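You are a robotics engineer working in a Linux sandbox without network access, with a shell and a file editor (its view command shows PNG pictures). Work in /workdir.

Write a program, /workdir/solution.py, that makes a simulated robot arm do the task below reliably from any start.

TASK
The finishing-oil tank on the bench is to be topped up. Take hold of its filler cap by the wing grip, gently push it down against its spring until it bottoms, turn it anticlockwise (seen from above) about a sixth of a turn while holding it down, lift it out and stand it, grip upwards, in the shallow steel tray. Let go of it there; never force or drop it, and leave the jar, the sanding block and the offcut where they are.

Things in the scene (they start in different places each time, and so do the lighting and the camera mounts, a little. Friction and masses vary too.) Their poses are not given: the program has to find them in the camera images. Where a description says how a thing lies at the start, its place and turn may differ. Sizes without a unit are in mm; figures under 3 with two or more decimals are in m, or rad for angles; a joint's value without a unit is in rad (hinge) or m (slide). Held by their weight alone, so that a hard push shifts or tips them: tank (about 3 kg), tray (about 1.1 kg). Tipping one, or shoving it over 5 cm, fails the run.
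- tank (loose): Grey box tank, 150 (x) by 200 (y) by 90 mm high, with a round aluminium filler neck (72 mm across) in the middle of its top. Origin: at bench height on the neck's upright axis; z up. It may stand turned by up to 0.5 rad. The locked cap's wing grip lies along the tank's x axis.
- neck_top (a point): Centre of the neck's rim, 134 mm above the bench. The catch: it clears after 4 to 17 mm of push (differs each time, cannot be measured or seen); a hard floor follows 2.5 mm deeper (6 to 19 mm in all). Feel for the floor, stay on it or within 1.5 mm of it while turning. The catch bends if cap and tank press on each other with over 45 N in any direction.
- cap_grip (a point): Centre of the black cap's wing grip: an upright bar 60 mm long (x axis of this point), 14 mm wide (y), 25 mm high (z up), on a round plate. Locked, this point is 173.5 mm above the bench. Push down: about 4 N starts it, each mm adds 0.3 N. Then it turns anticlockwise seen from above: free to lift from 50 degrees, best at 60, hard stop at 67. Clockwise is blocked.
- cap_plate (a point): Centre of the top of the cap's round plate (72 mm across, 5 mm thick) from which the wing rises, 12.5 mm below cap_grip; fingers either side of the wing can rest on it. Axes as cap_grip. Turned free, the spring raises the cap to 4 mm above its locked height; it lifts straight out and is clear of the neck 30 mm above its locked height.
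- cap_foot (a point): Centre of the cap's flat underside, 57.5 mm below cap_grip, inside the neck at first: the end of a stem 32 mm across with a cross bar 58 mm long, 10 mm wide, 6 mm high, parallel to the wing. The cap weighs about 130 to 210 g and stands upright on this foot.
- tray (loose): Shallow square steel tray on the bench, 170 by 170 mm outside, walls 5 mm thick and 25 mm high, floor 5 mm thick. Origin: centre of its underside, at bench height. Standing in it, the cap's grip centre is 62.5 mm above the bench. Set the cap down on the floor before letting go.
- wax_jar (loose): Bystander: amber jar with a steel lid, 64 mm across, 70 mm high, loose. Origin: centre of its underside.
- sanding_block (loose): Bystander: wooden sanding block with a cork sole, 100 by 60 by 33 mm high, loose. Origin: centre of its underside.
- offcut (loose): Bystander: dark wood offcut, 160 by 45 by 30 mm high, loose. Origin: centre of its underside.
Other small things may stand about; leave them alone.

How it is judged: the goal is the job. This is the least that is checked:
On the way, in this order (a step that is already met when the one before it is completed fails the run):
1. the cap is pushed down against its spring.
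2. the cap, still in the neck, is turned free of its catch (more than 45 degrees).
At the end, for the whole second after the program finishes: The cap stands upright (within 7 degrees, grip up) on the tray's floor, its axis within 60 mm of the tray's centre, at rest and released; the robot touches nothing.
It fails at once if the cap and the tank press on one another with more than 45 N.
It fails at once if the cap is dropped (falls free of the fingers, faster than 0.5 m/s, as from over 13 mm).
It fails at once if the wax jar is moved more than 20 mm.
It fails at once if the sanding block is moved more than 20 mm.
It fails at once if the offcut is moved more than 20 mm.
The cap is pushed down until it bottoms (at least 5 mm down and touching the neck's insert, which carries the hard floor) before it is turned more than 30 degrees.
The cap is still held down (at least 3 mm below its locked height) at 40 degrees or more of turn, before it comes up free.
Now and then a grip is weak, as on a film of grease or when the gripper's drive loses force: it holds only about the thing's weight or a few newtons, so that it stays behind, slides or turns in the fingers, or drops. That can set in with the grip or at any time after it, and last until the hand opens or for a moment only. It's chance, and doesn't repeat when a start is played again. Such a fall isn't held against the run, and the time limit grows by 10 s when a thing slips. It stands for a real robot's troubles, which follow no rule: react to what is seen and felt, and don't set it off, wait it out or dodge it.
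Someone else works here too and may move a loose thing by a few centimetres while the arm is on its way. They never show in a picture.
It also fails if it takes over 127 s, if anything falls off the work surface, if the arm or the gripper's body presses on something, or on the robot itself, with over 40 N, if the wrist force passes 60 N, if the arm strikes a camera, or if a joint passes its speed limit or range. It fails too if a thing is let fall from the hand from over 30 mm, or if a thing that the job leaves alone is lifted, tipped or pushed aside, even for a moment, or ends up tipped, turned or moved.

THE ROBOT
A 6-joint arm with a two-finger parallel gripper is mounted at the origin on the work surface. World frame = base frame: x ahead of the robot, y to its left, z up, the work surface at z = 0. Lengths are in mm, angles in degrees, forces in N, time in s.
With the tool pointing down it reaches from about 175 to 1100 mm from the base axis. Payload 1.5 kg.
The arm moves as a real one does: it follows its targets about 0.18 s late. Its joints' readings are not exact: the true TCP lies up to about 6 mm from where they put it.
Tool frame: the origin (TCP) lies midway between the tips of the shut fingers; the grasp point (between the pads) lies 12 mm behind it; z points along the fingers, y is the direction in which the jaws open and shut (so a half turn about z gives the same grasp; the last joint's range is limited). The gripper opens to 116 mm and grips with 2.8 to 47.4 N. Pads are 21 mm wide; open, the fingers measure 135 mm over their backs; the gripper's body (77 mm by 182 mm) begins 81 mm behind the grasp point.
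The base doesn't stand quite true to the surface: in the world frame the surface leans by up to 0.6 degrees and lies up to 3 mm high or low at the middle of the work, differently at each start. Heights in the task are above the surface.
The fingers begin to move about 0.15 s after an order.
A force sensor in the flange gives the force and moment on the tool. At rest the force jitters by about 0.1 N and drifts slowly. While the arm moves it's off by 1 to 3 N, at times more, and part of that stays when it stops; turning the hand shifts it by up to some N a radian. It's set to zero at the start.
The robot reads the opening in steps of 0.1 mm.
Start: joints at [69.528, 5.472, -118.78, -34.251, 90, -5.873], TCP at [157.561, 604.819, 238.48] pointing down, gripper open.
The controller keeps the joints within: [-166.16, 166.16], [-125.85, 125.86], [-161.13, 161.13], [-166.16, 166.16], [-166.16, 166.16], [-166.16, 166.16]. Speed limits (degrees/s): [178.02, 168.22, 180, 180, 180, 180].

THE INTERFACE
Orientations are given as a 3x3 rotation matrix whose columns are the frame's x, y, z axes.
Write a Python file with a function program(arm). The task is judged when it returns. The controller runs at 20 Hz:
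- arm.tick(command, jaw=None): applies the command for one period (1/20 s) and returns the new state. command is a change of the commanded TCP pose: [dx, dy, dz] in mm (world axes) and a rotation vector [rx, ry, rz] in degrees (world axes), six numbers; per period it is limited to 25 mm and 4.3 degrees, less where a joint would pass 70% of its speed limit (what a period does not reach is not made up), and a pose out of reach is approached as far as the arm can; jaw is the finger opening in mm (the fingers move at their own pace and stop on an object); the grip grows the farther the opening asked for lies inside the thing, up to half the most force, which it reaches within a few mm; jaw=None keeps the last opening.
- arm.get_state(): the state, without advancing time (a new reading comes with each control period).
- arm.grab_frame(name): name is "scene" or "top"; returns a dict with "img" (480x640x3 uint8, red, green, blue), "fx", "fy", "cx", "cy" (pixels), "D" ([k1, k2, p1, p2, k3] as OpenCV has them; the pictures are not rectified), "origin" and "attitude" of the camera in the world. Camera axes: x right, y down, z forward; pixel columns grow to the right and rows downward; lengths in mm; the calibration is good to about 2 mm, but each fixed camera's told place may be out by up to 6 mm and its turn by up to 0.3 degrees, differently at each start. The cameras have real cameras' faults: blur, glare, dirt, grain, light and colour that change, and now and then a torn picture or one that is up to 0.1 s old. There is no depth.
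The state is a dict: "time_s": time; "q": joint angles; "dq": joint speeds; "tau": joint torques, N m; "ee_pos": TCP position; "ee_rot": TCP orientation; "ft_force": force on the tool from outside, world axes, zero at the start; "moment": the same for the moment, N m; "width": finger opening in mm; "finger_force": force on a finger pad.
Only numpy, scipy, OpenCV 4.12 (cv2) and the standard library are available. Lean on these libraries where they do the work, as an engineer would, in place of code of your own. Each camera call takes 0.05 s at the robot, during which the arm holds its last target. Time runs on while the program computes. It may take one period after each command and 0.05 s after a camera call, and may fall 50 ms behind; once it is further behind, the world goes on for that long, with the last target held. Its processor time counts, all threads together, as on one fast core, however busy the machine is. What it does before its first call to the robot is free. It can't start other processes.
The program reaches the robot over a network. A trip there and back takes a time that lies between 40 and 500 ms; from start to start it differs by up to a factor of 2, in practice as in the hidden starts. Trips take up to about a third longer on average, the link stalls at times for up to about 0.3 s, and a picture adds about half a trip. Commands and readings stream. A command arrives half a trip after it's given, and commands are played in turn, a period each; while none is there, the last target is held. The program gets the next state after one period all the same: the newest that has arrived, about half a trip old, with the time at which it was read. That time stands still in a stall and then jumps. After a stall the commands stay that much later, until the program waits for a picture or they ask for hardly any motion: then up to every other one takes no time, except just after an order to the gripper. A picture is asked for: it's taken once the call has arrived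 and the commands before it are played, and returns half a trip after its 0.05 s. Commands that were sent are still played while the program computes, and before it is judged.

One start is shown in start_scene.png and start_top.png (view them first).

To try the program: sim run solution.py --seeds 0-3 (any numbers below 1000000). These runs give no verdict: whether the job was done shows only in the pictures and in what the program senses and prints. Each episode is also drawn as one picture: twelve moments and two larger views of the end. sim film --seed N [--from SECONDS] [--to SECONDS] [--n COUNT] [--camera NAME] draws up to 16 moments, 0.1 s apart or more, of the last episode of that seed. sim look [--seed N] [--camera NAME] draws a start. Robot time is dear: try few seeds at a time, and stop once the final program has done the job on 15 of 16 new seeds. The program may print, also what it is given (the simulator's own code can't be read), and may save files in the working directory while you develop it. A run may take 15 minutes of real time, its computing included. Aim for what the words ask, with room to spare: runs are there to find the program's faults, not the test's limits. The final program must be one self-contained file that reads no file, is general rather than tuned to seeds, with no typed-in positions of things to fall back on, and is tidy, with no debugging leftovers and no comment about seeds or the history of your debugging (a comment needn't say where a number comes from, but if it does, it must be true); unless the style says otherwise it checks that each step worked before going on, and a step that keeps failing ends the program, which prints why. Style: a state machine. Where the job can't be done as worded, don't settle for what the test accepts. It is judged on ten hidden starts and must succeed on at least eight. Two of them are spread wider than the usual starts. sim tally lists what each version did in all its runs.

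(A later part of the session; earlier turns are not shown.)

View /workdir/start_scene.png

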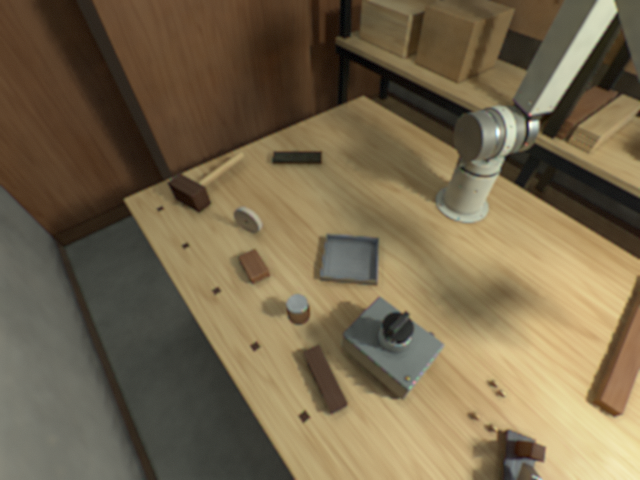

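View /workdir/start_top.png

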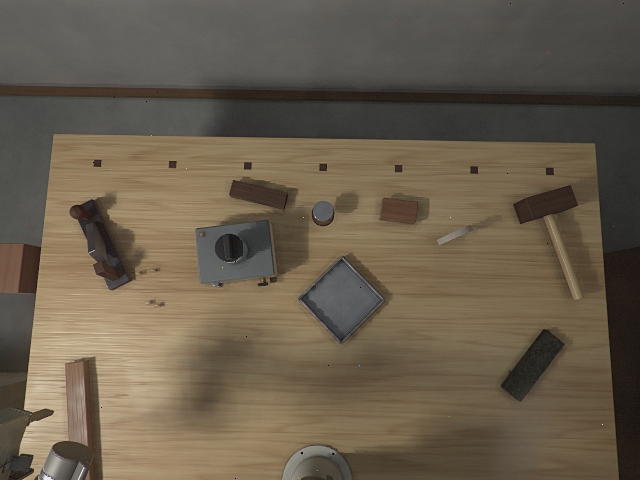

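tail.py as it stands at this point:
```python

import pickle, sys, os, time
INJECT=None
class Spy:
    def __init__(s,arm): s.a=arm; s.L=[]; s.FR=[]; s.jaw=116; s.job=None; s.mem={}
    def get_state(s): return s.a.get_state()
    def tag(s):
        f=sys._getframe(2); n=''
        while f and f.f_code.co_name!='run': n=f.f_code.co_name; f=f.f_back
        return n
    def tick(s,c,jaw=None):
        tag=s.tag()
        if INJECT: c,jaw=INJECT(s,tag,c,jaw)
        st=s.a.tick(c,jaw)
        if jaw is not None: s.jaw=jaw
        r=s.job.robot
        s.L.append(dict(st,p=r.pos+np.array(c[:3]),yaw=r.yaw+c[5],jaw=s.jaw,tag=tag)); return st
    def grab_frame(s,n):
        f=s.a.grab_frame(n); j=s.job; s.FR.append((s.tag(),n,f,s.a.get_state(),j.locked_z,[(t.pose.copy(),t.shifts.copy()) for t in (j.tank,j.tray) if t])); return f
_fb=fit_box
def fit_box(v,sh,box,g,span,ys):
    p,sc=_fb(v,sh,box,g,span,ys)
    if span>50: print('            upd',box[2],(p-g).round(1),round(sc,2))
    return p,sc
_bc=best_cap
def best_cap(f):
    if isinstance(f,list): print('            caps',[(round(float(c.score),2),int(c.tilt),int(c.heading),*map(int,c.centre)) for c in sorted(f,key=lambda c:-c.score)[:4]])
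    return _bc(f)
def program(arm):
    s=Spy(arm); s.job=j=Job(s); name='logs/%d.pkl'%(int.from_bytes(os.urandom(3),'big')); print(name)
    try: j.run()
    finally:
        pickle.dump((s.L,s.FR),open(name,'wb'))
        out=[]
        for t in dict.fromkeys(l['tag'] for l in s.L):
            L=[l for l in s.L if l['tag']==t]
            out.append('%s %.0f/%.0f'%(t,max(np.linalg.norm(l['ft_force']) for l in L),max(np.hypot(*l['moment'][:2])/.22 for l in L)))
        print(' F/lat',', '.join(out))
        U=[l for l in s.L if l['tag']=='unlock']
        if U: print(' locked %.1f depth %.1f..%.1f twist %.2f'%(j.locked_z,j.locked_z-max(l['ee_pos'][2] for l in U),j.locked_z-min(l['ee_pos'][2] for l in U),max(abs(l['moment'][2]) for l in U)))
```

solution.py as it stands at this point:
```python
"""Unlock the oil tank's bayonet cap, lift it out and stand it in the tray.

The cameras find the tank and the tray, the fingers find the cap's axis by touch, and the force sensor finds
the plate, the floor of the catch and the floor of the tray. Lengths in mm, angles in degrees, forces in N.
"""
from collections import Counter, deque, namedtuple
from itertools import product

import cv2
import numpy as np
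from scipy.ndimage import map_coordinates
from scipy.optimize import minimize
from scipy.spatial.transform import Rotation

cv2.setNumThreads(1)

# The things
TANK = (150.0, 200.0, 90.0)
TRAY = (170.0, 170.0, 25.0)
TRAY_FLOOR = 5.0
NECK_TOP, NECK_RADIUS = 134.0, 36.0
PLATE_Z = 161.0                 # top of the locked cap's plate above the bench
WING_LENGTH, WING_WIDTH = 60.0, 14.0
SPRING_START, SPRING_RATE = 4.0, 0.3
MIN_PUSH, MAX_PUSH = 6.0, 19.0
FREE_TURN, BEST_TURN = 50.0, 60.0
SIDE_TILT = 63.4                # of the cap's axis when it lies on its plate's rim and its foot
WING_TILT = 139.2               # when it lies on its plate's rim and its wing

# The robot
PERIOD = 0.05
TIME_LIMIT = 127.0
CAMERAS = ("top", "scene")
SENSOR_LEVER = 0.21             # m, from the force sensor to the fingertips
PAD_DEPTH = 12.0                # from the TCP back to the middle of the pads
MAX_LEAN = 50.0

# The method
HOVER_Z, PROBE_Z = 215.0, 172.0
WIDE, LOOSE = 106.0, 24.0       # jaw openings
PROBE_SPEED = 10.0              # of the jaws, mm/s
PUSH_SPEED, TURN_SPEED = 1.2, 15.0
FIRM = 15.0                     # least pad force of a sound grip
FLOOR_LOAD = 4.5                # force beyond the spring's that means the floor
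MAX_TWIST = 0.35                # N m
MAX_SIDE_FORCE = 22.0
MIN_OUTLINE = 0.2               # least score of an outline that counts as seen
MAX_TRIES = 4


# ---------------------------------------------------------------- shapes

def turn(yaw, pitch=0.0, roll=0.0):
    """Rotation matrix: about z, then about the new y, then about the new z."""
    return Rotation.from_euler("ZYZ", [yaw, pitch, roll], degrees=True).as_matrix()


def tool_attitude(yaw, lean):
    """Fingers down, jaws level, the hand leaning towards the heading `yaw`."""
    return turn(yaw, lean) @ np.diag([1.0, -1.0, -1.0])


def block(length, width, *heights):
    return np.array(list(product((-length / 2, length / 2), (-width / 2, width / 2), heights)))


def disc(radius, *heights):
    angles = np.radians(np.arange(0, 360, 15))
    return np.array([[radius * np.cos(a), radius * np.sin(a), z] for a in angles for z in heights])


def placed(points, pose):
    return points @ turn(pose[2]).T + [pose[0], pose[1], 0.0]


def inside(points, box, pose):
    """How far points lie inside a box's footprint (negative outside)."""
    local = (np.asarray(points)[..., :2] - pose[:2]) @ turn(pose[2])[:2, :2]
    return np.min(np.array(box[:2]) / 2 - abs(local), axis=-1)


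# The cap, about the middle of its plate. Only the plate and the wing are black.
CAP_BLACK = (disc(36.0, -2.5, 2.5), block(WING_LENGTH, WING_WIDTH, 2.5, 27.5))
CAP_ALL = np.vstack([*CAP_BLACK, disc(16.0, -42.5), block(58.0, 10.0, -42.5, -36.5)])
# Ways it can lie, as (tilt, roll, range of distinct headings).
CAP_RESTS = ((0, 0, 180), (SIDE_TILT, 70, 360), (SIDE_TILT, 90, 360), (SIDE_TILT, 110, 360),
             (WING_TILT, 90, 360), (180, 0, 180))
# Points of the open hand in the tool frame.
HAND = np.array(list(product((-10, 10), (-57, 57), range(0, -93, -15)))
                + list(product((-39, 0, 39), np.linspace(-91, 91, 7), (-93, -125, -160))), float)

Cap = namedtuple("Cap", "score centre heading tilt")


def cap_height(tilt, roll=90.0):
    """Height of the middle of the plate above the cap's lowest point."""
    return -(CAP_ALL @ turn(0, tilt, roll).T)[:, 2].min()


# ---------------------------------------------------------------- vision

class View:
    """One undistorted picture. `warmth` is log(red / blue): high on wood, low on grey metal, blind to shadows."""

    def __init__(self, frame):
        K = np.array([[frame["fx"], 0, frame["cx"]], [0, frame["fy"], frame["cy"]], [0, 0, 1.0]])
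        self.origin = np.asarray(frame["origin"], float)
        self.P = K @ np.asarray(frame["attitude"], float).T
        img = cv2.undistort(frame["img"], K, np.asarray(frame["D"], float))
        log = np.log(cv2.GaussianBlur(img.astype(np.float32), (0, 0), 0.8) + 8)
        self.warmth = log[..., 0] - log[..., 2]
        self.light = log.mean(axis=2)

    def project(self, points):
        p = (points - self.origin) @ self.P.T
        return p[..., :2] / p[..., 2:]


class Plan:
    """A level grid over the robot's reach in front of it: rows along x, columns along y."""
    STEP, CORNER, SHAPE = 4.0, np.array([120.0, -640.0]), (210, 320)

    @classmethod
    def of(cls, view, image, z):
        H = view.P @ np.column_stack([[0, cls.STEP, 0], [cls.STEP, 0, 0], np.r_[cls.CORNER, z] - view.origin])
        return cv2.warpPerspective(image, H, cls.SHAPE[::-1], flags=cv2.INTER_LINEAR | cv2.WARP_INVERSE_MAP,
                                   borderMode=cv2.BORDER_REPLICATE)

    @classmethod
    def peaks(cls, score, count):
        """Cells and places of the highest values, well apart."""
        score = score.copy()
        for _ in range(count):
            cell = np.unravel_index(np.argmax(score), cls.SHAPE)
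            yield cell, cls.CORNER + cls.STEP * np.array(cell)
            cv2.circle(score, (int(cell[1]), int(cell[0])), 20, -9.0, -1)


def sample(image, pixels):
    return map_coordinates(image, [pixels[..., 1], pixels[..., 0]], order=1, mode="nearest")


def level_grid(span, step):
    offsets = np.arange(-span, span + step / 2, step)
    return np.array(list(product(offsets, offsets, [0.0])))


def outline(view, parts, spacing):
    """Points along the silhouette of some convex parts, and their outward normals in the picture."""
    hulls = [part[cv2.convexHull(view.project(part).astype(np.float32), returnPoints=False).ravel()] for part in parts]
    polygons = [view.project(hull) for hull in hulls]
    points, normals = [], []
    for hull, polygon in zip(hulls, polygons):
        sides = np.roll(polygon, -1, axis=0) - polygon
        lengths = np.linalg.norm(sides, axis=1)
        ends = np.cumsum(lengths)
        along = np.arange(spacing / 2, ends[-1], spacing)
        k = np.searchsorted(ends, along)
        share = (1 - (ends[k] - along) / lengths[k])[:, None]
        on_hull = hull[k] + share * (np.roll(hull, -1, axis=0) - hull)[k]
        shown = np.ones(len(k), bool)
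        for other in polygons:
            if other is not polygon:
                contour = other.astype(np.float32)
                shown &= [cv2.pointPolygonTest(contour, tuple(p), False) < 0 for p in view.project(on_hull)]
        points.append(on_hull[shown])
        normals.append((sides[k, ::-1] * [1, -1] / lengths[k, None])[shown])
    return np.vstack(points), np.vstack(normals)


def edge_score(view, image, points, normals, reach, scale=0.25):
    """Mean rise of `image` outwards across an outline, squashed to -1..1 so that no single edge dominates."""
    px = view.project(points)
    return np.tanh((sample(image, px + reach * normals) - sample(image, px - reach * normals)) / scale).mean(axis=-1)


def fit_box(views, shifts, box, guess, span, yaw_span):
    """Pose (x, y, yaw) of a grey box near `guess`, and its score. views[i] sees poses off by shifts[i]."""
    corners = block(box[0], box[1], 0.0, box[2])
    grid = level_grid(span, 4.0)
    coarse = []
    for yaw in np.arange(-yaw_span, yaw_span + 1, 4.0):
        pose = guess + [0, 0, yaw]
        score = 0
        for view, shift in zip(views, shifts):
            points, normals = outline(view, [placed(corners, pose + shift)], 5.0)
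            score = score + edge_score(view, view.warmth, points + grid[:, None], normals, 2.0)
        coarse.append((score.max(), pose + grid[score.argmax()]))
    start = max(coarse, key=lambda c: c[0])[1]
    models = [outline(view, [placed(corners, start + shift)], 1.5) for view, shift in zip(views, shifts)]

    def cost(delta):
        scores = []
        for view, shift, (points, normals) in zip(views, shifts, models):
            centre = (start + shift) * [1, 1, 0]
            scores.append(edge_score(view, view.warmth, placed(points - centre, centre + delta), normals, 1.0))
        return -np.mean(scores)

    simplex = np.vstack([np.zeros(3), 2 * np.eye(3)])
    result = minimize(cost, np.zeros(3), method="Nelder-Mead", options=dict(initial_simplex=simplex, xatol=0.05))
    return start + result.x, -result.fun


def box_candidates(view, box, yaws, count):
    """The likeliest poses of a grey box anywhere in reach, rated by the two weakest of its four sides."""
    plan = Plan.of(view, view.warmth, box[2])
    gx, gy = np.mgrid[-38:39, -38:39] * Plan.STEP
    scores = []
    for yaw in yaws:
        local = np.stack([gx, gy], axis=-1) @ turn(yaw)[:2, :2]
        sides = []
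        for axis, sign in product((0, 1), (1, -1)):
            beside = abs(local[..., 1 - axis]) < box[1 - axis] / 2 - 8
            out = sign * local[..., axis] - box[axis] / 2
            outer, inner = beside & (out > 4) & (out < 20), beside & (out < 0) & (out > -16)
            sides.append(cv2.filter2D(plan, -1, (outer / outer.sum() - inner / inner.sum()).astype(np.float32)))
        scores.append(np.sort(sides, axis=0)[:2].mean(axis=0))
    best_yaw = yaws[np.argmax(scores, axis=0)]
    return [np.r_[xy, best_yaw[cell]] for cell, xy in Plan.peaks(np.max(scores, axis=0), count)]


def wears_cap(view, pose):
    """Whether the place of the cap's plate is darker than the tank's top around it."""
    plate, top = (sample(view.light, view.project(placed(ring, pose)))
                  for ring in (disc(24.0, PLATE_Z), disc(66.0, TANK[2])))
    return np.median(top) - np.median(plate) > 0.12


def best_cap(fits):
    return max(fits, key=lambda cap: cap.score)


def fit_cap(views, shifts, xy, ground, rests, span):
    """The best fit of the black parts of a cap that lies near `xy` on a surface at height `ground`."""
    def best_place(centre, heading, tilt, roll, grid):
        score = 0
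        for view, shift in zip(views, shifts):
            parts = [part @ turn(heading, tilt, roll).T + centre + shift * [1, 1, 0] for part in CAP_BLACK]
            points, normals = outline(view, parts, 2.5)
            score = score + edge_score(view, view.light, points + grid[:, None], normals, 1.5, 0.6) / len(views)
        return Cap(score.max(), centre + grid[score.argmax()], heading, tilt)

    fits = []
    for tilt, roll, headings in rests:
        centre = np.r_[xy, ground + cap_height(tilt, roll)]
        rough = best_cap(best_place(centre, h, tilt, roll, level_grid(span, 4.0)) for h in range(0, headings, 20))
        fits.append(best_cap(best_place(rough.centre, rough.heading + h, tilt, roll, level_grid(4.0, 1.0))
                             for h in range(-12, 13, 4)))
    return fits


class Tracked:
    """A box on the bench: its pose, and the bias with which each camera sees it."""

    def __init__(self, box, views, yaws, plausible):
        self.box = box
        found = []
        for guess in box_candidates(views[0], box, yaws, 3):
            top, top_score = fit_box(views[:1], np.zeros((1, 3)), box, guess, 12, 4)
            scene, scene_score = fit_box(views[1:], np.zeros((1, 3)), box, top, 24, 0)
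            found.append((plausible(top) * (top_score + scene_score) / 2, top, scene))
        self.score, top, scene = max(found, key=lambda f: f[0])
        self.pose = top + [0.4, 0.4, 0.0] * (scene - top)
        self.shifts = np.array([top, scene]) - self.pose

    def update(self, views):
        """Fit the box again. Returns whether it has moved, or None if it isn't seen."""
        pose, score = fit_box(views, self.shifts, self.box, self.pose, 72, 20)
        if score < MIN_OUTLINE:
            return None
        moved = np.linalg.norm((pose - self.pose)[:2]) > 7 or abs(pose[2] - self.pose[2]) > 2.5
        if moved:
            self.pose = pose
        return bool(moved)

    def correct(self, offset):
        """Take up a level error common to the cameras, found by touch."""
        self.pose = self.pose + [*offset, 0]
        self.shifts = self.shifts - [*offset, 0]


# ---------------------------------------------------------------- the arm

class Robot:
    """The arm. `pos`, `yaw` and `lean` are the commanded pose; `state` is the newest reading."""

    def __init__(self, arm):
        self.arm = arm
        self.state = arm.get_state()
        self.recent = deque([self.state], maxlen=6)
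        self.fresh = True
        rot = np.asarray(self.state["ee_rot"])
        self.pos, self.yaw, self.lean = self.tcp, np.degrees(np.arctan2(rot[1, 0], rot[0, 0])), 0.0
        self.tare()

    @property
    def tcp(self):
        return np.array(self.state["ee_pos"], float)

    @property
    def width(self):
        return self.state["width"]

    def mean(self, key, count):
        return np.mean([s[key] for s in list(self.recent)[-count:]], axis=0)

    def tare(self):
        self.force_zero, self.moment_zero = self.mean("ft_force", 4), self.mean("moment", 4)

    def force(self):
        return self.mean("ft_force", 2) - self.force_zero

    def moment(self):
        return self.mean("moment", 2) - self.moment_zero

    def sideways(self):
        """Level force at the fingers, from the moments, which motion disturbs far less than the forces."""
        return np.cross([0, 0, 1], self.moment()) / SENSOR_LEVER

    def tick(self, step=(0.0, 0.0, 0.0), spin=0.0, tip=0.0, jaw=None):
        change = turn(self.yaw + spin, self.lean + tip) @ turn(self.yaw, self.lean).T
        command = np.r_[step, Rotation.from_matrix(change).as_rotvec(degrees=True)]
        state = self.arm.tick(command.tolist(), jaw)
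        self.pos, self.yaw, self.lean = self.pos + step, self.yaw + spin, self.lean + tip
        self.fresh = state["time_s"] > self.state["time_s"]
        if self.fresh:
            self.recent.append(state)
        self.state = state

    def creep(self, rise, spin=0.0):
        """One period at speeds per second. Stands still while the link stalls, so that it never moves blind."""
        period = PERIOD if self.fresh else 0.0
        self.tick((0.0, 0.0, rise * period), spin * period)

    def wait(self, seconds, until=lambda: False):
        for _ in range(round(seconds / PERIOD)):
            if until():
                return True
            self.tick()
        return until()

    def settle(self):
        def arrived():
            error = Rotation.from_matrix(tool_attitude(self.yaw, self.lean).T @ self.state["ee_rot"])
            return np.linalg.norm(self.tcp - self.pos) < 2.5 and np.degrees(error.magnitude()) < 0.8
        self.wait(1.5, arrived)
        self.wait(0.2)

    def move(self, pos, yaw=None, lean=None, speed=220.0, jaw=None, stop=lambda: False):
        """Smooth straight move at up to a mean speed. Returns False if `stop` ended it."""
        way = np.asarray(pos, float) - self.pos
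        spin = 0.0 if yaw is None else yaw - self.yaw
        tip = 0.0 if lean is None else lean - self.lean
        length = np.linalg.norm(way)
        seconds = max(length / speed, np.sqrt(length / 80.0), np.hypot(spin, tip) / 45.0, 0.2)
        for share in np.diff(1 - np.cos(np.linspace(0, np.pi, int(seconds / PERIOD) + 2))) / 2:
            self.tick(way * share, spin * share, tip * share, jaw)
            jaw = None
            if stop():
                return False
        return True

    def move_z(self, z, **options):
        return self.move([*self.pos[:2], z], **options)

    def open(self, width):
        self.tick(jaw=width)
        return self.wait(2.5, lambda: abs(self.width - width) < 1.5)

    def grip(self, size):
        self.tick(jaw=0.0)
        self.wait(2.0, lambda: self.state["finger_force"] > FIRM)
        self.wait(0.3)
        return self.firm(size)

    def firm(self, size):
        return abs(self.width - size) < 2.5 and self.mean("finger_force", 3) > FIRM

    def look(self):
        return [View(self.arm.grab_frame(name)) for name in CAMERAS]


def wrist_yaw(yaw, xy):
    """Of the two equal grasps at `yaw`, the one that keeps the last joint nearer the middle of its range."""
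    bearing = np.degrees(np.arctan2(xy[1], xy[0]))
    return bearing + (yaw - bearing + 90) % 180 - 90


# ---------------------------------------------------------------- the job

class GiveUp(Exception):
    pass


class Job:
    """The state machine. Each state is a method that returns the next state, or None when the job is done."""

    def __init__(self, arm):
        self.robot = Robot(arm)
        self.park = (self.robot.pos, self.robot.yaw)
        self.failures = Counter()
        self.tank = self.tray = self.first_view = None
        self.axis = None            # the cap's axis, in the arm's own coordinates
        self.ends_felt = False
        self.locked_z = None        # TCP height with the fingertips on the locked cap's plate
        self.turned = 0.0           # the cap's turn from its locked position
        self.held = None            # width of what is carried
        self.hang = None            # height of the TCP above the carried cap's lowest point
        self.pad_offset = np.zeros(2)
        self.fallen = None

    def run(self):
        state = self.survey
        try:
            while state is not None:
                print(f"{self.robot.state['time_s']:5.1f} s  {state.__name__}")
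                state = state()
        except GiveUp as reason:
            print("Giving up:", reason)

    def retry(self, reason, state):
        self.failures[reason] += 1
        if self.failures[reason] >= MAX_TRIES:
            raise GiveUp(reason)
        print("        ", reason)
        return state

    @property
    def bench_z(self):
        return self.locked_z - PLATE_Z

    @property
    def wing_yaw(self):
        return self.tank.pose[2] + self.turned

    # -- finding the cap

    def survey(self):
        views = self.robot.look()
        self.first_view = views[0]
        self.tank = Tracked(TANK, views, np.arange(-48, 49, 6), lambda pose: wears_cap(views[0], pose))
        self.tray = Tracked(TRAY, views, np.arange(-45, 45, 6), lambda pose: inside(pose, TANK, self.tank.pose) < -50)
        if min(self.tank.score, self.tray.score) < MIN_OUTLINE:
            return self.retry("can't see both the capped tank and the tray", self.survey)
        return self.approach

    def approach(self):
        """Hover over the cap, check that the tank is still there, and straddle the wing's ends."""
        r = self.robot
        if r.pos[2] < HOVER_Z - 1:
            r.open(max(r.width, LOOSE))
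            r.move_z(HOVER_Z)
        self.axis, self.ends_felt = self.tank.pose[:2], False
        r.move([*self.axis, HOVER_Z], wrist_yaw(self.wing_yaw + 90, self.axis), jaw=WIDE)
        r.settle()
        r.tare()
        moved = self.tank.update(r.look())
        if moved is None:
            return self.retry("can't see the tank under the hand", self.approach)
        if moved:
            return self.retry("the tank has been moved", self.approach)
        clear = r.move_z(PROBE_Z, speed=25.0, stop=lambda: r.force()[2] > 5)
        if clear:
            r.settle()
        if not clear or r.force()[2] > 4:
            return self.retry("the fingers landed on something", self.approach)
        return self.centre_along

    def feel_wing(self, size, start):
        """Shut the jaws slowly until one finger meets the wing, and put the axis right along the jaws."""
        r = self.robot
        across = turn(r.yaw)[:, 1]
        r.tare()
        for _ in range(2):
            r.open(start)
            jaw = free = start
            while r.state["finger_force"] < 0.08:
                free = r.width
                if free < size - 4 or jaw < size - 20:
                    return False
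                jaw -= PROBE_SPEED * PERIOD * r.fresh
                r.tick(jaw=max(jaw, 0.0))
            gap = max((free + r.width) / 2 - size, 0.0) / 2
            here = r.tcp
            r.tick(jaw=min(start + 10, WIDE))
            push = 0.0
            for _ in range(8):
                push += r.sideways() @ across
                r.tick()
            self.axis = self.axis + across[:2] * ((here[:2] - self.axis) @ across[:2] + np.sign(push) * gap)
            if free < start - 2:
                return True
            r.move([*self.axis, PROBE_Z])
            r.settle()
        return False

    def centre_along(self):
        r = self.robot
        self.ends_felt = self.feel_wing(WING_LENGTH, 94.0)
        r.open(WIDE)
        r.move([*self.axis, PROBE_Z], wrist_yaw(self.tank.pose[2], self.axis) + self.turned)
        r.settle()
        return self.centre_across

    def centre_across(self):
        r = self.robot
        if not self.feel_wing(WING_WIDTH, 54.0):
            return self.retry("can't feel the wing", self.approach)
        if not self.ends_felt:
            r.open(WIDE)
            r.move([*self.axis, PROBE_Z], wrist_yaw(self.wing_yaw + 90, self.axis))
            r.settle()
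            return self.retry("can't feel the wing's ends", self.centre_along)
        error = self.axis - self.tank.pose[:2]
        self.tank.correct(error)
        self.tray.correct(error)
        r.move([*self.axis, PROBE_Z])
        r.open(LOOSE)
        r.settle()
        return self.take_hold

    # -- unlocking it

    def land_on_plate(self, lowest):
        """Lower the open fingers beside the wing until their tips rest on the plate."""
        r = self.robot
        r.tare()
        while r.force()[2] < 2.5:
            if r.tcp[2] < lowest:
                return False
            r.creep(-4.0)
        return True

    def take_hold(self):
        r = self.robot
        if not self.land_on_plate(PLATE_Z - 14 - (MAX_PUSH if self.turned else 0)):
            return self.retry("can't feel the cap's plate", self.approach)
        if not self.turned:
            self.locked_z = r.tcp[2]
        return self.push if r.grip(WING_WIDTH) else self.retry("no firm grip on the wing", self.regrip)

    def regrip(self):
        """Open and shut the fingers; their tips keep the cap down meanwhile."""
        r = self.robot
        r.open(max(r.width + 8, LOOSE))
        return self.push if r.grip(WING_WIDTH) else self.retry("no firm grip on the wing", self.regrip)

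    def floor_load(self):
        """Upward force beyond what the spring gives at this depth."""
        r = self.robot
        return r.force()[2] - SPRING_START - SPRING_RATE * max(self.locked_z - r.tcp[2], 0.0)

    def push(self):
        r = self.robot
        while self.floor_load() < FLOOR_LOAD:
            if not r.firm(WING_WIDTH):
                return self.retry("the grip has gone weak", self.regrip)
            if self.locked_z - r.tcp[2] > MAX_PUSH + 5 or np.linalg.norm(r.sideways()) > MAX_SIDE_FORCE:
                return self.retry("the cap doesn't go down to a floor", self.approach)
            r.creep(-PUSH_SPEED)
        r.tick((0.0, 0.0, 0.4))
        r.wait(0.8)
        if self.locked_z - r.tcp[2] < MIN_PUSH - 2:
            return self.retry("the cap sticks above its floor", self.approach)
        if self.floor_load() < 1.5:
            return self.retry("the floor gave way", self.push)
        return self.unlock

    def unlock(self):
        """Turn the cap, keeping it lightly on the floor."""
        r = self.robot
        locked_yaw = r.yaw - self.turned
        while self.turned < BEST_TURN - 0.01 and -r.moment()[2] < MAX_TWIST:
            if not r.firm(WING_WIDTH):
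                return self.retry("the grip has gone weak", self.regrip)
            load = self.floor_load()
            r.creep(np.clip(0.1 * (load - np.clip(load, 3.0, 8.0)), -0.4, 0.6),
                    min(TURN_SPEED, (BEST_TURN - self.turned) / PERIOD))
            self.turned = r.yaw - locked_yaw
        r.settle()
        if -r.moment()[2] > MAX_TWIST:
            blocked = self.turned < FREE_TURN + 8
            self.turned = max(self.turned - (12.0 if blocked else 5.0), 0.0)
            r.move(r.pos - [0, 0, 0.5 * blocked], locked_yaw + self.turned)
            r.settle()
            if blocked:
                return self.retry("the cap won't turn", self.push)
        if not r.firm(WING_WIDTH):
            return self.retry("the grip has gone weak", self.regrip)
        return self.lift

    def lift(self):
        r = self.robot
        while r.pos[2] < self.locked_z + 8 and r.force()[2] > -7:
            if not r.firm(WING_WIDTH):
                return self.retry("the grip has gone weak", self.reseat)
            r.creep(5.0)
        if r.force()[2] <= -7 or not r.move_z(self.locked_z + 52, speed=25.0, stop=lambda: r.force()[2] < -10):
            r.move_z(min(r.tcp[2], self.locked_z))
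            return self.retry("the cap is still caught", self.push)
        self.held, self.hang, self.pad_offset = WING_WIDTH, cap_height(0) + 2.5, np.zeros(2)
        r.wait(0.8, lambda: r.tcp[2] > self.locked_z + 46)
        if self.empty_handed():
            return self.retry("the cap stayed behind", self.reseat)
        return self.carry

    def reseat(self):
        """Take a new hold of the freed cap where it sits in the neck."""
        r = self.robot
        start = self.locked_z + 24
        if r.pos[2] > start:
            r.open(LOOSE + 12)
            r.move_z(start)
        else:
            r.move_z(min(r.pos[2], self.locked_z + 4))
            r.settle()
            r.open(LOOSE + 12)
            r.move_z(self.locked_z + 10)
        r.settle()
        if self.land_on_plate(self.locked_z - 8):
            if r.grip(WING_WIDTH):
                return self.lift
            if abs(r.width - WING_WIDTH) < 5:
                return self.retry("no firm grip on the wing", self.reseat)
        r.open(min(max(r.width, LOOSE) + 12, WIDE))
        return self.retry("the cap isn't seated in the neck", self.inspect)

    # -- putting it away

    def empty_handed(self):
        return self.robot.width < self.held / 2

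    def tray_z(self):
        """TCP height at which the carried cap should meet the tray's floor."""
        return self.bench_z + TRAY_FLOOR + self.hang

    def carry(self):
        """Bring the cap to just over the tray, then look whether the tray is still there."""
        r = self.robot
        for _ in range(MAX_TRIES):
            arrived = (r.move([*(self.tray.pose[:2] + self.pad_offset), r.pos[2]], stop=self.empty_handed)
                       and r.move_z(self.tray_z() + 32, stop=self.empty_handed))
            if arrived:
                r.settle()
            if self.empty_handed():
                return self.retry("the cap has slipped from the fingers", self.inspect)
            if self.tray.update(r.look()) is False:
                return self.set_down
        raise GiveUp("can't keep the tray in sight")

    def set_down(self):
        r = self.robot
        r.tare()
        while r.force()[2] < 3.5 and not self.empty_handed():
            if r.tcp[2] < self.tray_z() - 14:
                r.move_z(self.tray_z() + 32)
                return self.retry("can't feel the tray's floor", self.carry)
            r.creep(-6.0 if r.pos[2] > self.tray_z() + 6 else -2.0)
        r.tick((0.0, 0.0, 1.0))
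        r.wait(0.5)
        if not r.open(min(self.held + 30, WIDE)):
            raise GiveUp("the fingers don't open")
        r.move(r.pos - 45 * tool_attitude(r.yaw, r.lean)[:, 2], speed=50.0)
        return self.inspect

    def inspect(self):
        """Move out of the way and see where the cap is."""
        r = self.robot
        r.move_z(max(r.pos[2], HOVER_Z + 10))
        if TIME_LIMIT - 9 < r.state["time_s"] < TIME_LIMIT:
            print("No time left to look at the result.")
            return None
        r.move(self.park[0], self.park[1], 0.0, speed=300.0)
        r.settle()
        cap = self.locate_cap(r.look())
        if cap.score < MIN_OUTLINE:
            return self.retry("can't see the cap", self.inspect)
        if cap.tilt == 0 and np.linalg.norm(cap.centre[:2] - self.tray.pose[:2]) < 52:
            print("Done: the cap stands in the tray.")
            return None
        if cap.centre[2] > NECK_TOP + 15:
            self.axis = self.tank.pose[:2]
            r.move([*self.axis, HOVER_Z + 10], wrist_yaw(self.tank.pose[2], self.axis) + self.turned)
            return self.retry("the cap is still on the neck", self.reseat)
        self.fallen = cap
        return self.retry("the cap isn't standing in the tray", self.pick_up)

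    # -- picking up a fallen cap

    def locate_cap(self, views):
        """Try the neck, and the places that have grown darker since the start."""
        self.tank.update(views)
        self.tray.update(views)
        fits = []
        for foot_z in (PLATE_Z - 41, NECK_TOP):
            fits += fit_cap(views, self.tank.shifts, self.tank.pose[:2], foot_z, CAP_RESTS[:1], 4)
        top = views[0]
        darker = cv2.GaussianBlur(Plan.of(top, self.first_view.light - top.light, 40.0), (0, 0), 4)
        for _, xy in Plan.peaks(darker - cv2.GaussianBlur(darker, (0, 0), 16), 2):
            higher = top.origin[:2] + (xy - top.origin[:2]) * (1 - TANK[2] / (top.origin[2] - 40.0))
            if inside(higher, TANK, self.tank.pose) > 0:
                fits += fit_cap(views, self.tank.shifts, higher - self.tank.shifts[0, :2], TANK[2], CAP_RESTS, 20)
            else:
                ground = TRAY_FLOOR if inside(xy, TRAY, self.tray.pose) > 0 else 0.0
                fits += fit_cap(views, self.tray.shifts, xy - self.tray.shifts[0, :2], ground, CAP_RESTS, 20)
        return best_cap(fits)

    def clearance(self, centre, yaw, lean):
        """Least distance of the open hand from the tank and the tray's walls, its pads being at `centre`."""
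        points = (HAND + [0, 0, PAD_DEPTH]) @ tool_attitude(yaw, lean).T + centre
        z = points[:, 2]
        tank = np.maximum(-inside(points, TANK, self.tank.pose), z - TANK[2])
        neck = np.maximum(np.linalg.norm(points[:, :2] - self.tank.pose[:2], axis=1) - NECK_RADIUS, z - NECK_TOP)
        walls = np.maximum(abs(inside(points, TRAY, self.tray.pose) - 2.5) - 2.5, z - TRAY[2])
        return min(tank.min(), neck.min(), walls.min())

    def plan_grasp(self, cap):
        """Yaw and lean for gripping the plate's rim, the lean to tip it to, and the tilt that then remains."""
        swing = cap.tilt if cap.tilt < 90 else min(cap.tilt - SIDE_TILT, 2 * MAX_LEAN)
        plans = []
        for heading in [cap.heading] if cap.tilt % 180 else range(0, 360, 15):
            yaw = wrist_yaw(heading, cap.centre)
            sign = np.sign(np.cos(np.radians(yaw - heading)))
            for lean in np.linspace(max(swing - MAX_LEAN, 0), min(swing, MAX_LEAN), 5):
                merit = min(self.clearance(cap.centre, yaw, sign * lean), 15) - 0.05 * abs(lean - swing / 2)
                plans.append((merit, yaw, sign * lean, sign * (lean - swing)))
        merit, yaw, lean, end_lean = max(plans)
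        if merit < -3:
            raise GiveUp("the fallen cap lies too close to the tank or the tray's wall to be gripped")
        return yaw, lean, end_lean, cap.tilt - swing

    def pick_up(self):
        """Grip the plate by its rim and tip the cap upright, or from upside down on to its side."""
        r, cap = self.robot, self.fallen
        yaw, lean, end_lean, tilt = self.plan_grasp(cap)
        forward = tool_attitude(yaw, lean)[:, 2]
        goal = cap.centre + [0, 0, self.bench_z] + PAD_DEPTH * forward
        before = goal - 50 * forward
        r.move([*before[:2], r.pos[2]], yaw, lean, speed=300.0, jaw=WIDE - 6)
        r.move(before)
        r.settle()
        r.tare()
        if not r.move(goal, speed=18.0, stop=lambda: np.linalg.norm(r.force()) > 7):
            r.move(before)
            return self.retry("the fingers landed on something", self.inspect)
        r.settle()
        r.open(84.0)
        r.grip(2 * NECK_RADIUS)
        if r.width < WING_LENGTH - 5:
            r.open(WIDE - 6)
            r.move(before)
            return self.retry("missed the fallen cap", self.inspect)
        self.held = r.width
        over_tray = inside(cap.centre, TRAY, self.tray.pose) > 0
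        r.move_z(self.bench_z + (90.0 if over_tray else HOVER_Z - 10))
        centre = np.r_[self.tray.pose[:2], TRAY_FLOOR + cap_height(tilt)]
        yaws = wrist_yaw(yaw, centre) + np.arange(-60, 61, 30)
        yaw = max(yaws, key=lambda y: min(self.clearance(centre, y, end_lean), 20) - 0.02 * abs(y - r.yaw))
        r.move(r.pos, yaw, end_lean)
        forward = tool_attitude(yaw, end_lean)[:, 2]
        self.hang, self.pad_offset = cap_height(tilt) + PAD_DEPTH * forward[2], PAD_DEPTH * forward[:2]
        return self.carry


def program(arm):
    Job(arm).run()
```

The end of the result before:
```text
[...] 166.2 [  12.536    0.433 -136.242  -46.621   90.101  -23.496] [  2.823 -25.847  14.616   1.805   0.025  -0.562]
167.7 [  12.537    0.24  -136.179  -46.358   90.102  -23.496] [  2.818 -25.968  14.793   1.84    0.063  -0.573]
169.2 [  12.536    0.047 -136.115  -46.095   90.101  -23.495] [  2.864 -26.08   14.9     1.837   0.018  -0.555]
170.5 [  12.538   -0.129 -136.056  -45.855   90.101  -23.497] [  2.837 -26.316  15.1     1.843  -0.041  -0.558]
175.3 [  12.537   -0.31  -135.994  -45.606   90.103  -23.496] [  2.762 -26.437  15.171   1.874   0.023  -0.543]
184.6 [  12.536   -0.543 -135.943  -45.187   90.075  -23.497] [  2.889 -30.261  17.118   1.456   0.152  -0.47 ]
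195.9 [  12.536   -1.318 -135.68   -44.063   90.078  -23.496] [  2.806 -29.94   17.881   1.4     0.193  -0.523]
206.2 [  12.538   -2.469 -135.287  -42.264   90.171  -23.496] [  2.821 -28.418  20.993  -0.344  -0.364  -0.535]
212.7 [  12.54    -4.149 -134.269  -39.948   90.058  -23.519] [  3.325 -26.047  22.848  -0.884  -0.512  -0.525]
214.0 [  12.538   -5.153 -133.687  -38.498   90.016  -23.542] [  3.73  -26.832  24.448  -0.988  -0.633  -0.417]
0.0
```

```bash
cd /workdir; python3 - <<'E'
s=open('solution.py').read()
def rep(a,b):
    global s
    assert s.count(a)==1,a
    s=s.replace(a,b)
i=s.index('def outline('); j=s.index('def edge_score(')
s=s[:i]+'''def silhouette(view, part, spacing):
    """A convex part's polygon in the picture, points along it in space, and their outward normals in the picture."""
    hull = part[cv2.convexHull(view.project(part).astype(np.float32), returnPoints=False).ravel()]
    polygon = view.project(hull)
    sides = np.roll(polygon, -1, axis=0) - polygon
    lengths = np.linalg.norm(sides, axis=1)
    ends = np.cumsum(lengths)
    along = np.arange(spacing / 2, ends[-1], spacing)
    k = np.searchsorted(ends, along)
    share = 1 - (ends[k] - along) / lengths[k]
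    points = hull[k] + share[:, None] * (np.roll(hull, -1, axis=0) - hull)[k]
    return polygon.astype(np.float32), points, sides[k, ::-1] * [1, -1] / lengths[k, None]


def outline(view, corners, spacing):
    return silhouette(view, corners, spacing)[1:]


def black_outline(view, centre, attitude):
    """Outline of what is seen of the cap's black plate and wing, part of which its bright stem may hide."""
    plate, wing, stem = (silhouette(view, part @ attitude.T + centre, 2.5) for part in (PLATE, WING, STEM))
    stem_in_front = (view.origin - centre) @ attitude[:, 2] < 0

    def within(part, other):
        return np.array([cv2.pointPolygonTest(other[0], tuple(p), False) > 0 for p in view.project(part[1])])

    pieces = [(part, ~(within(part, other) | stem_in_front & within(part, stem)), 1)
              for part, other in ((plate, wing), (wing, plate))]
    pieces.append((stem, stem_in_front & within(stem, plate), -1))
    return (np.vstack([part[1][shown] for part, shown, _ in pieces]),
            np.vstack([sign * part[2][shown] for part, shown, sign in pieces]))


'''+s[j:]
rep('[placed(corners, pose + shift)]','placed(corners, pose + shift)')
rep('[placed(corners, start + shift)]','placed(corners, start + shift)')
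rep('''# The cap, about the middle of its plate. Only the plate and the wing are black.
CAP_BLACK = (disc(36.0, -2.5, 2.5), block(WING_LENGTH, WING_WIDTH, 2.5, 27.5))
CAP_ALL = np.vstack([*CAP_BLACK, disc(16.0, -42.5), block(58.0, 10.0, -42.5, -36.5)])''','''# The cap's parts, about the middle of its plate.
PLATE, WING = disc(PLATE_WIDTH / 2, -2.5, 2.5), block(WING_LENGTH, WING_WIDTH, 2.5, 27.5)
STEM, CROSS_BAR = disc(16.0, -42.5, -2.5), block(58.0, 10.0, -42.5, -36.5)''')
rep('-(CAP_ALL @','-(np.vstack([PLATE, WING, STEM, CROSS_BAR]) @')
rep('WING_LENGTH, WING_WIDTH = 60.0, 14.0','PLATE_WIDTH, WING_LENGTH, WING_WIDTH = 72.0, 60.0, 14.0')
rep('r.grip(2 * NECK_RADIUS)','r.grip(PLATE_WIDTH)')
i=s.index('def fit_cap('); j=s.index('class Tracked')
s=s[:i]+'''def fit_cap(views, shifts, xy, ground, rests, span):
    """For each way of lying, the best fit of a cap near `xy` on a surface at height `ground`."""
    def best_place(centre, heading, tilt, roll, reach, step):
        grid = level_grid(reach, step)
        score = 0
        for view, shift, weight in zip(views, shifts, (0.65, 0.35)):
            points, normals = black_outline(view, centre + shift * [1, 1, 0], turn(heading, tilt, roll))
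            score = score + weight * edge_score(view, view.light, points + grid[:, None], normals, 1.2, 0.3)
        return Cap(score.max(), centre + grid[score.argmax()], heading, tilt)

    fits = []
    for tilt, roll, headings in rests:
        centre = np.r_[xy, ground + cap_height(tilt, roll)]
        rough = best_cap(best_place(centre, h, tilt, roll, span, 4.0) for h in range(0, headings, 20))
        fits.append(best_cap(best_place(rough.centre, rough.heading + h, tilt, roll, 4.0, 1.0)
                             for h in range(-12, 13, 4)))
    return fits


'''+s[j:]
open('solution.py','w').write(s)
E
cat > tc.py <<'E'
import pickle,glob,time,sys,numpy as np
import solution as S
from solution import *
_bc=S.best_cap
def bc(f):
    if isinstance(f,list):
        d={}
        for c in sorted(f,key=lambda c:-c.score): d.setdefault((int(c.tilt),c.centre[2]>150),c)
        print('   ',[(round(float(c.score),2),int(c.tilt),int(c.heading),*map(int,c.centre)) for c in d.values()])
    return _bc(f)
S.best_cap=bc
for n in (['logs/%s.pkl'%a for a in sys.argv[1:]] or sorted(glob.glob('logs/*'))):
    L,FR=pickle.load(open(n,'rb')); fr=[f for f in FR if f[0]=='inspect']; print(n)
    for k in range(0,len(fr)-1,2):
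        j=Job.__new__(Job); j.first_view=View(FR[0][2])
        j.tank,j.tray=Tracked.__new__(Tracked),Tracked.__new__(Tracked)
        for t,b,(p,sh) in zip((j.tank,j.tray),(TANK,TRAY),fr[k][5]): t.box,t.pose,t.shifts=b,p,sh
        t=time.process_time(); r=j.locate_cap([View(f[2]) for f in fr[k:k+2]])
        if isinstance(r,list): bc(r)
print(time.process_time()-t)
E
python3 tc.py
```

```text
logs/14514385.pkl
    [(0.88, 0, 32, 624, -170, 47), (0.7, 63, 124, 628, -176, 38), (0.57, 139, -8, 627, -172, 30), (0.52, 180, 32, 625, -172, 32), (0.08, 0, 48, 486, 174, 176)]
logs/3767122.pkl
    [(0.76, 0, 104, 484, 270, 47), (0.68, 63, 304, 478, 279, 38), (0.48, 139, 320, 478, 278, 30), (0.43, 180, 96, 481, 272, 32), (0.11, 0, 0, 509, -210, 162)]
    [(0.76, 63, 288, 492, 276, 38), (0.53, 139, 124, 495, 268, 30), (0.53, 0, 124, 498, 264, 47), (0.33, 180, 52, 497, 263, 32), (0.11, 0, 0, 509, -210, 162)]
logs/4168554.pkl
    [(0.88, 0, 40, 505, -144, 47), (0.67, 63, 84, 503, -155, 38), (0.56, 139, 328, 506, -148, 30), (0.54, 180, 40, 504, -147, 32), (0.1, 0, 12, 523, 229, 176)]
logs/5101757.pkl
    [(0.77, 0, 128, 511, 141, 47), (0.54, 63, 44, 511, 142, 38), (0.42, 180, 136, 511, 142, 32), (0.4, 139, 32, 512, 143, 30), (0.18, 0, 88, 518, -307, 176)]
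0.6730985749999996
```

```bash
cd /workdir; cat > ed.py <<'E'
s=open('solution.py').read()
def rep(a,b):
    global s
    assert s.count(a)==1,a
    s=s.replace(a,b)
def save(): open('solution.py','w').write(s)
E
python3 - <<'E'
exec(open('ed.py').read())
rep('''    def creep(self, rise, spin=0.0):''','''    def creep(self, rise, spin=0.0, drift=(0.0, 0.0)):''')
rep('''self.tick((0.0, 0.0, rise * period), spin * period)''','''self.tick(np.r_[drift, rise] * period, spin * period)''')
rep('''        r = self.robot
        while r.pos[2] < self.locked_z + 8 and''','''        """Let the spring raise the cap and draw it out, giving way sideways so that it doesn't bind."""
        r = self.robot
        while r.pos[2] < self.locked_z + 12 and''')
rep('''            r.creep(5.0)
''','''            side = r.sideways()[:2]
            r.creep(5.0, drift=np.clip(0.4 * (side - np.clip(side, -1.5, 1.5)), -1.5, 1.5))
''')
rep('''        r.open(max(r.width + 8, LOOSE))
''','''        r.open(max(r.width, LOOSE) + 8)
''')
rep('''        self.held, self.hang, self.pad_offset = WING_WIDTH, cap_height(0) + 2.5, np.zeros(2)
''','''        self.load = Load(WING_WIDTH, 0.0, np.array([0.0, 0.0, cap_height(0) + 2.5]))
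''')
rep('''        self.held = None            # width of what is carried
        self.hang = None            # height of the TCP above the carried cap's lowest point
        self.pad_offset = np.zeros(2)
        self.fallen = None
''','''        self.load = None
        self.stood = False          # the cap was felt to meet the tray's floor upright
        self.fallen = None
''')
rep('''Cap = namedtuple("Cap", "score centre heading tilt")
''','''Cap = namedtuple("Cap", "score centre heading tilt")
# The carried cap: its width between the pads, its tilt, and the TCP's offset from the spot it will be set on.
Load = namedtuple("Load", "width tilt offset")
''')
rep('self.robot.width < self.held / 2','self.robot.width < self.load.width / 2')
rep('TRAY_FLOOR + self.hang','TRAY_FLOOR + self.load.offset[2]')
rep('self.tray.pose[:2] + self.pad_offset)','self.tray.pose[:2] + self.load.offset[:2])')
rep('''        r.tick((0.0, 0.0, 1.0))
        r.wait(0.5)
        if not r.open(min(self.held + 30, WIDE)):
            raise GiveUp("the fingers don't open")
        r.move(r.pos - 45 * tool_attitude(r.yaw, r.lean)[:, 2], speed=50.0)
        return self.inspect
''','''        self.stood = self.load.tilt == 0 and abs(r.tcp[2] - self.tray_z()) < 9 and not self.empty_handed()
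        return self.release

    def release(self):
        r = self.robot
        r.tick((0.0, 0.0, 1.0))
        r.wait(0.4)
        if not r.open(max(self.load.width, r.width) + 20):
            return self.retry("the fingers don't open", self.release)
        r.move(r.pos - 45 * tool_attitude(r.yaw, r.lean)[:, 2], speed=50.0)
        return self.inspect
''')
rep('''        r.move_z(max(r.pos[2], HOVER_Z + 10))
        if TIME_LIMIT - 9 < r.state["time_s"] < TIME_LIMIT:
            print("No time left to look at the result.")
            return None
''','''        if r.state["time_s"] > TIME_LIMIT - 12:
            raise GiveUp("no time is left to look where the cap is")
        r.move_z(max(r.pos[2], HOVER_Z + 10))
''')
rep('''        cap = self.locate_cap(r.look())
        if cap.score < MIN_OUTLINE:''','''        fits = self.locate_cap(r.look())
        cap = max(fits, key=lambda fit: fit.score + 0.1 * (self.stood and fit.tilt == 0))
        if cap.score < MIN_CAP:''')
rep('''        if cap.centre[2] > NECK_TOP + 15:
''','''        self.stood = False
        if cap.centre[2] > NECK_TOP + 15:
''')
rep('''        return best_cap(fits)

    def clear''','''        return fits

    def clear''')
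rep('''"""Try the neck, and the places that have grown darker since the start."""''','''"""Fits of the cap on the neck and at the places that have grown darker since the start."""''')
rep('''MIN_OUTLINE = 0.2               # least score of an outline that counts as seen''','''MIN_BOX, MIN_CAP = 0.2, 0.35    # least outline scores that count as seen''')
s=s.replace('MIN_OUTLINE','MIN_BOX')
rep('''        self.held = r.width
''','''        width = r.width
''')
rep('''        forward = tool_attitude(yaw, end_lean)[:, 2]
        self.hang, self.pad_offset = cap_height(tilt) + PAD_DEPTH * forward[2], PAD_DEPTH * forward[:2]
''','''        self.load = Load(width, tilt, PAD_DEPTH * tool_attitude(yaw, end_lean)[:, 2] + [0, 0, cap_height(tilt)])
''')
save()
t=open('tail.py').read()
i=t.index('_bc=best_cap'); j=t.index('def program')
t=t[:i]+'''_lc=Job.locate_cap
def lc(self,v):
    f=_lc(self,v); d={}
    for c in sorted(f,key=lambda c:-c.score): d.setdefault((int(c.tilt),c.centre[2]>150),c)
    print('            caps',[(round(float(c.score),2),int(c.tilt),int(c.heading),*map(int,c.centre)) for c in d.values()][:3]); return f
Job.locate_cap=lc
'''+t[j:]
open('tail.py','w').write(t)
E
cat > rr.sh <<'E'
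#!/bin/bash
cat solution.py tail.py $2 > dev.py; sim run dev.py --seeds $1 | grep -v "printed:\|drawn" | awk '/^ +[0-9.]+ s  [a-z_]+$/{printf "%s@%d ",$3,$1; n=1; next} {if(n)print ""; n=0; print}' | sed 's/^ \+/  /; s/peaks (forces.*limit)://'
E
chmod +x rr.sh; ./rr.sh 6-13
```

```text
seed 6: ran (83.84 s, 1.55 s of it while the program computed)
   {'wrist_N': 28.76, 'joint_speed': 0.39}
  logs/7950693.pkl
survey@0 approach@0 
  upd 90.0 [-0.2 -0.2 -0.3] 0.46
centre_along@8 centre_across@16 take_hold@23 
  no firm grip on the wing
regrip@28 push@29 unlock@45 lift@50 carry@59 
  upd 25.0 [-0.1  0.5  0.2] 0.57
set_down@62 release@73 inspect@75 
  upd 90.0 [-0.1  0.  -0. ] 0.6
  upd 25.0 [-0.1  0.   0. ] 0.67
  caps [(0.85, 0, 156, 539, -149, 47), (0.67, 63, 80, 536, -160, 38), (0.59, 139, 336, 540, -151, 30)]
  Done: the cap stands in the tray.
  F/lat approach 3/0, centre_along 5/3, centre_across 5/2, take_hold 8/4, regrip 10/6, push 29/15, unlock 29/15, lift 20/7, carry 4/0, set_down 3/1, release 10/2, inspect 4/0
  locked 162.1 depth 18.7..18.8 twist 0.11
seed 7: ran (75.12 s, 1.57 s of it while the program computed)
   {'wrist_N': 22.94, 'joint_speed': 0.39}
  logs/14203599.pkl
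survey@0 approach@0 
  upd 90.0 [-0.3  0.2 -0.1] 0.54
centre_along@9 centre_across@18 take_hold@25 push@31 unlock@40 lift@45 carry@52 
  upd 25.0 [ 0.1  0.5 -0.1] 0.55
set_down@56 release@65 inspect@67 
  upd 90.0 [ 0.   0.2 -0. ] 0.66
  upd 25.0 [ 0.1 -0.   0. ] 0.68
  caps [(0.8, 0, 48, 393, 143, 47), (0.7, 63, 332, 384, 148, 38), (0.55, 139, 324, 389, 146, 30)]
  Done: the cap stands in the tray.
  F/lat approach 3/0, centre_along 5/3, centre_across 5/2, take_hold 6/2, push 24/11, unlock 24/11, lift 15/7, carry 4/0, set_down 4/1, release 14/3, inspect 4/0
  locked 158.3 depth 11.7..11.8 twist 0.10
seed 8: ran (73.63 s, 1.67 s of it while the program computed)
   {'wrist_N': 13.82, 'joint_speed': 0.39}; upsets: ['tray was moved 16 mm at 50.7 s']
  logs/14396244.pkl
survey@0 approach@0 
  upd 90.0 [-0.1  0.2 -0.2] 0.45
centre_along@8 centre_across@16 take_hold@24 push@29 unlock@36 lift@41 carry@47 
  upd 25.0 [ 9.7 14.4  0.2] 0.53
  upd 25.0 [-0.2 -0.3 -0.2] 0.57
set_down@54 release@63 inspect@65 
  upd 90.0 [ 0.  -0.1 -0. ] 0.55
  upd 25.0 [-0.4 -1.1 -0.1] 0.73
  caps [(0.9, 0, 124, 455, -202, 47), (0.69, 63, 48, 448, -211, 38), (0.49, 139, 236, 453, -206, 30)]
  Done: the cap stands in the tray.
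  F/lat approach 4/0, centre_along 5/2, centre_across 6/1, take_hold 8/3, push 15/4, unlock 15/4, lift 14/6, carry 4/0, set_down 3/1, release 12/3, inspect 4/0
  locked 158.7 depth 8.4..8.5 twist 0.09
seed 9: ran (81.66 s, 1.72 s of it while the program computed)
   {'wrist_N': 24.14, 'joint_speed': 0.38}; upsets: ['tray was moved 22 mm at 58.0 s']
  logs/10914477.pkl
survey@0 approach@0 
  upd 90.0 [-0.1 -0.7  0.1] 0.51
centre_along@9 centre_across@16 take_hold@23 push@28 unlock@42 lift@47 carry@54 
  upd 25.0 [-19.3 -10.2  -0.4] 0.39
  upd 25.0 [-0.2 -0.1 -0. ] 0.42
set_down@61 release@71 inspect@73 
  upd 90.0 [ 0.4 -0.   0.1] 0.66
  upd 25.0 [ 0.2 -0.6  0.4] 0.69
  caps [(0.75, 0, 112, 522, 214, 47), (0.54, 63, 160, 533, 209, 38), (0.46, 139, 36, 522, 217, 30)]
  Done: the cap stands in the tray.
  F/lat approach 5/0, centre_along 6/2, centre_across 4/2, take_hold 5/3, push 24/11, unlock 25/11, lift 16/10, carry 5/0, set_down 4/1, release 9/3, inspect 4/0
  locked 159.4 depth 16.6..16.8 twist 0.08
seed 10: ran (80.22 s, 1.54 s of it while the program computed)
   {'wrist_N': 20.32, 'joint_speed': 0.43}
  logs/14827666.pkl
survey@0 approach@0 
  upd 90.0 [-0.1  0.   0. ] 0.55
centre_along@8 centre_across@17 take_hold@23 
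  no firm grip on the wing
regrip@27 push@29 unlock@43 lift@48 carry@56 
  upd 25.0 [-0.1 -0.1  0.1] 0.57
set_down@60 release@69 inspect@71 
  upd 90.0 [-0.  -0.1 -0. ] 0.67
  upd 25.0 [ 0.  -0.  -0.1] 0.73
  caps [(0.84, 0, 36, 419, -290, 47), (0.65, 63, 100, 419, -298, 38), (0.53, 180, 116, 416, -294, 32)]
  Done: the cap stands in the tray.
  F/lat approach 2/0, centre_along 3/2, centre_across 2/1, take_hold 5/2, regrip 6/5, push 20/9, unlock 20/9, lift 17/6, carry 4/0, set_down 4/1, release 12/3, inspect 3/0
  locked 160.4 depth 15.8..15.9 twist 0.07
seed 11: ran (70.51 s, 1.55 s of it while the program computed)
   {'wrist_N': 13.64, 'joint_speed': 0.39}
  logs/13333492.pkl
survey@0 approach@0 
  upd 90.0 [ 0.4 -0.4  0.1] 0.33
centre_along@7 centre_across@15 take_hold@21 push@28 unlock@35 lift@40 carry@47 
  upd 25.0 [-0.2 -0.1 -0. ] 0.54
set_down@51 release@59 inspect@61 
  upd 90.0 [ 0.5 -0.8  0.1] 0.37
  upd 25.0 [-0.1 -0.1 -0. ] 0.62
  caps [(0.86, 0, 24, 563, -208, 47), (0.64, 63, 112, 566, -215, 38), (0.48, 180, 40, 563, -211, 32)]
  Done: the cap stands in the tray.
  F/lat approach 3/0, centre_along 4/2, centre_across 3/1, take_hold 5/1, push 15/3, unlock 15/3, lift 14/12, carry 4/0, set_down 4/1, release 10/3, inspect 4/0
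  locked 154.0 depth 9.6..9.6 twist 0.02
seed 12: ran (69.03 s, 1.54 s of it while the program computed)
   {'wrist_N': 22.64, 'joint_speed': 0.39}
  logs/998809.pkl
survey@0 approach@0 
  upd 90.0 [0. 0. 0.] 0.54
centre_along@8 centre_across@16 take_hold@22 push@27 unlock@35 lift@40 carry@46 
  upd 25.0 [ 0.3  0.4 -0.2] 0.47
set_down@50 release@59 inspect@61 
  upd 90.0 [-0.1 -0.   0. ] 0.65
  upd 25.0 [ 0.  0. -0.] 0.71
  caps [(0.87, 0, 140, 547, 147, 47), (0.62, 63, 36, 547, 148, 38), (0.55, 139, 92, 547, 148, 30)]
  Done: the cap stands in the tray.
  F/lat approach 3/1, centre_along 4/1, centre_across 3/1, take_hold 6/4, push 23/11, unlock 23/11, lift 11/9, carry 4/1, set_down 4/1, release 10/3, inspect 3/1
  locked 159.0 depth 9.3..9.3 twist 0.06
seed 13: ran (75.82 s, 1.69 s of it while the program computed)
   {'wrist_N': 24.83, 'joint_speed': 0.38}; upsets: ['tray was moved 32 mm at 50.9 s']
  logs/6379142.pkl
survey@0 approach@0 
  upd 90.0 [ 0.1  0.1 -0. ] 0.56
centre_along@9 centre_across@17 take_hold@23 push@28 unlock@38 lift@42 carry@49 
  upd 25.0 [-17.8 -27.6   0.4] 0.39
  upd 25.0 [ 0.4  0.4 -0.4] 0.46
set_down@56 release@65 inspect@67 
  upd 90.0 [ 0.  0. -0.] 0.67
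  upd 25.0 [ 0.3  0.4 -0.5] 0.72
  caps [(0.86, 0, 116, 560, 176, 47), (0.65, 63, 32, 561, 177, 38), (0.52, 139, 80, 560, 179, 30)]
  Done: the cap stands in the tray.
  F/lat approach 3/0, centre_along 5/1, centre_across 5/1, take_hold 6/3, push 24/13, unlock 24/13, lift 16/6, carry 5/0, set_down 3/1, release 10/2, inspect 4/0
  locked 159.2 depth 11.5..11.7 twist 0.14
8 run
```

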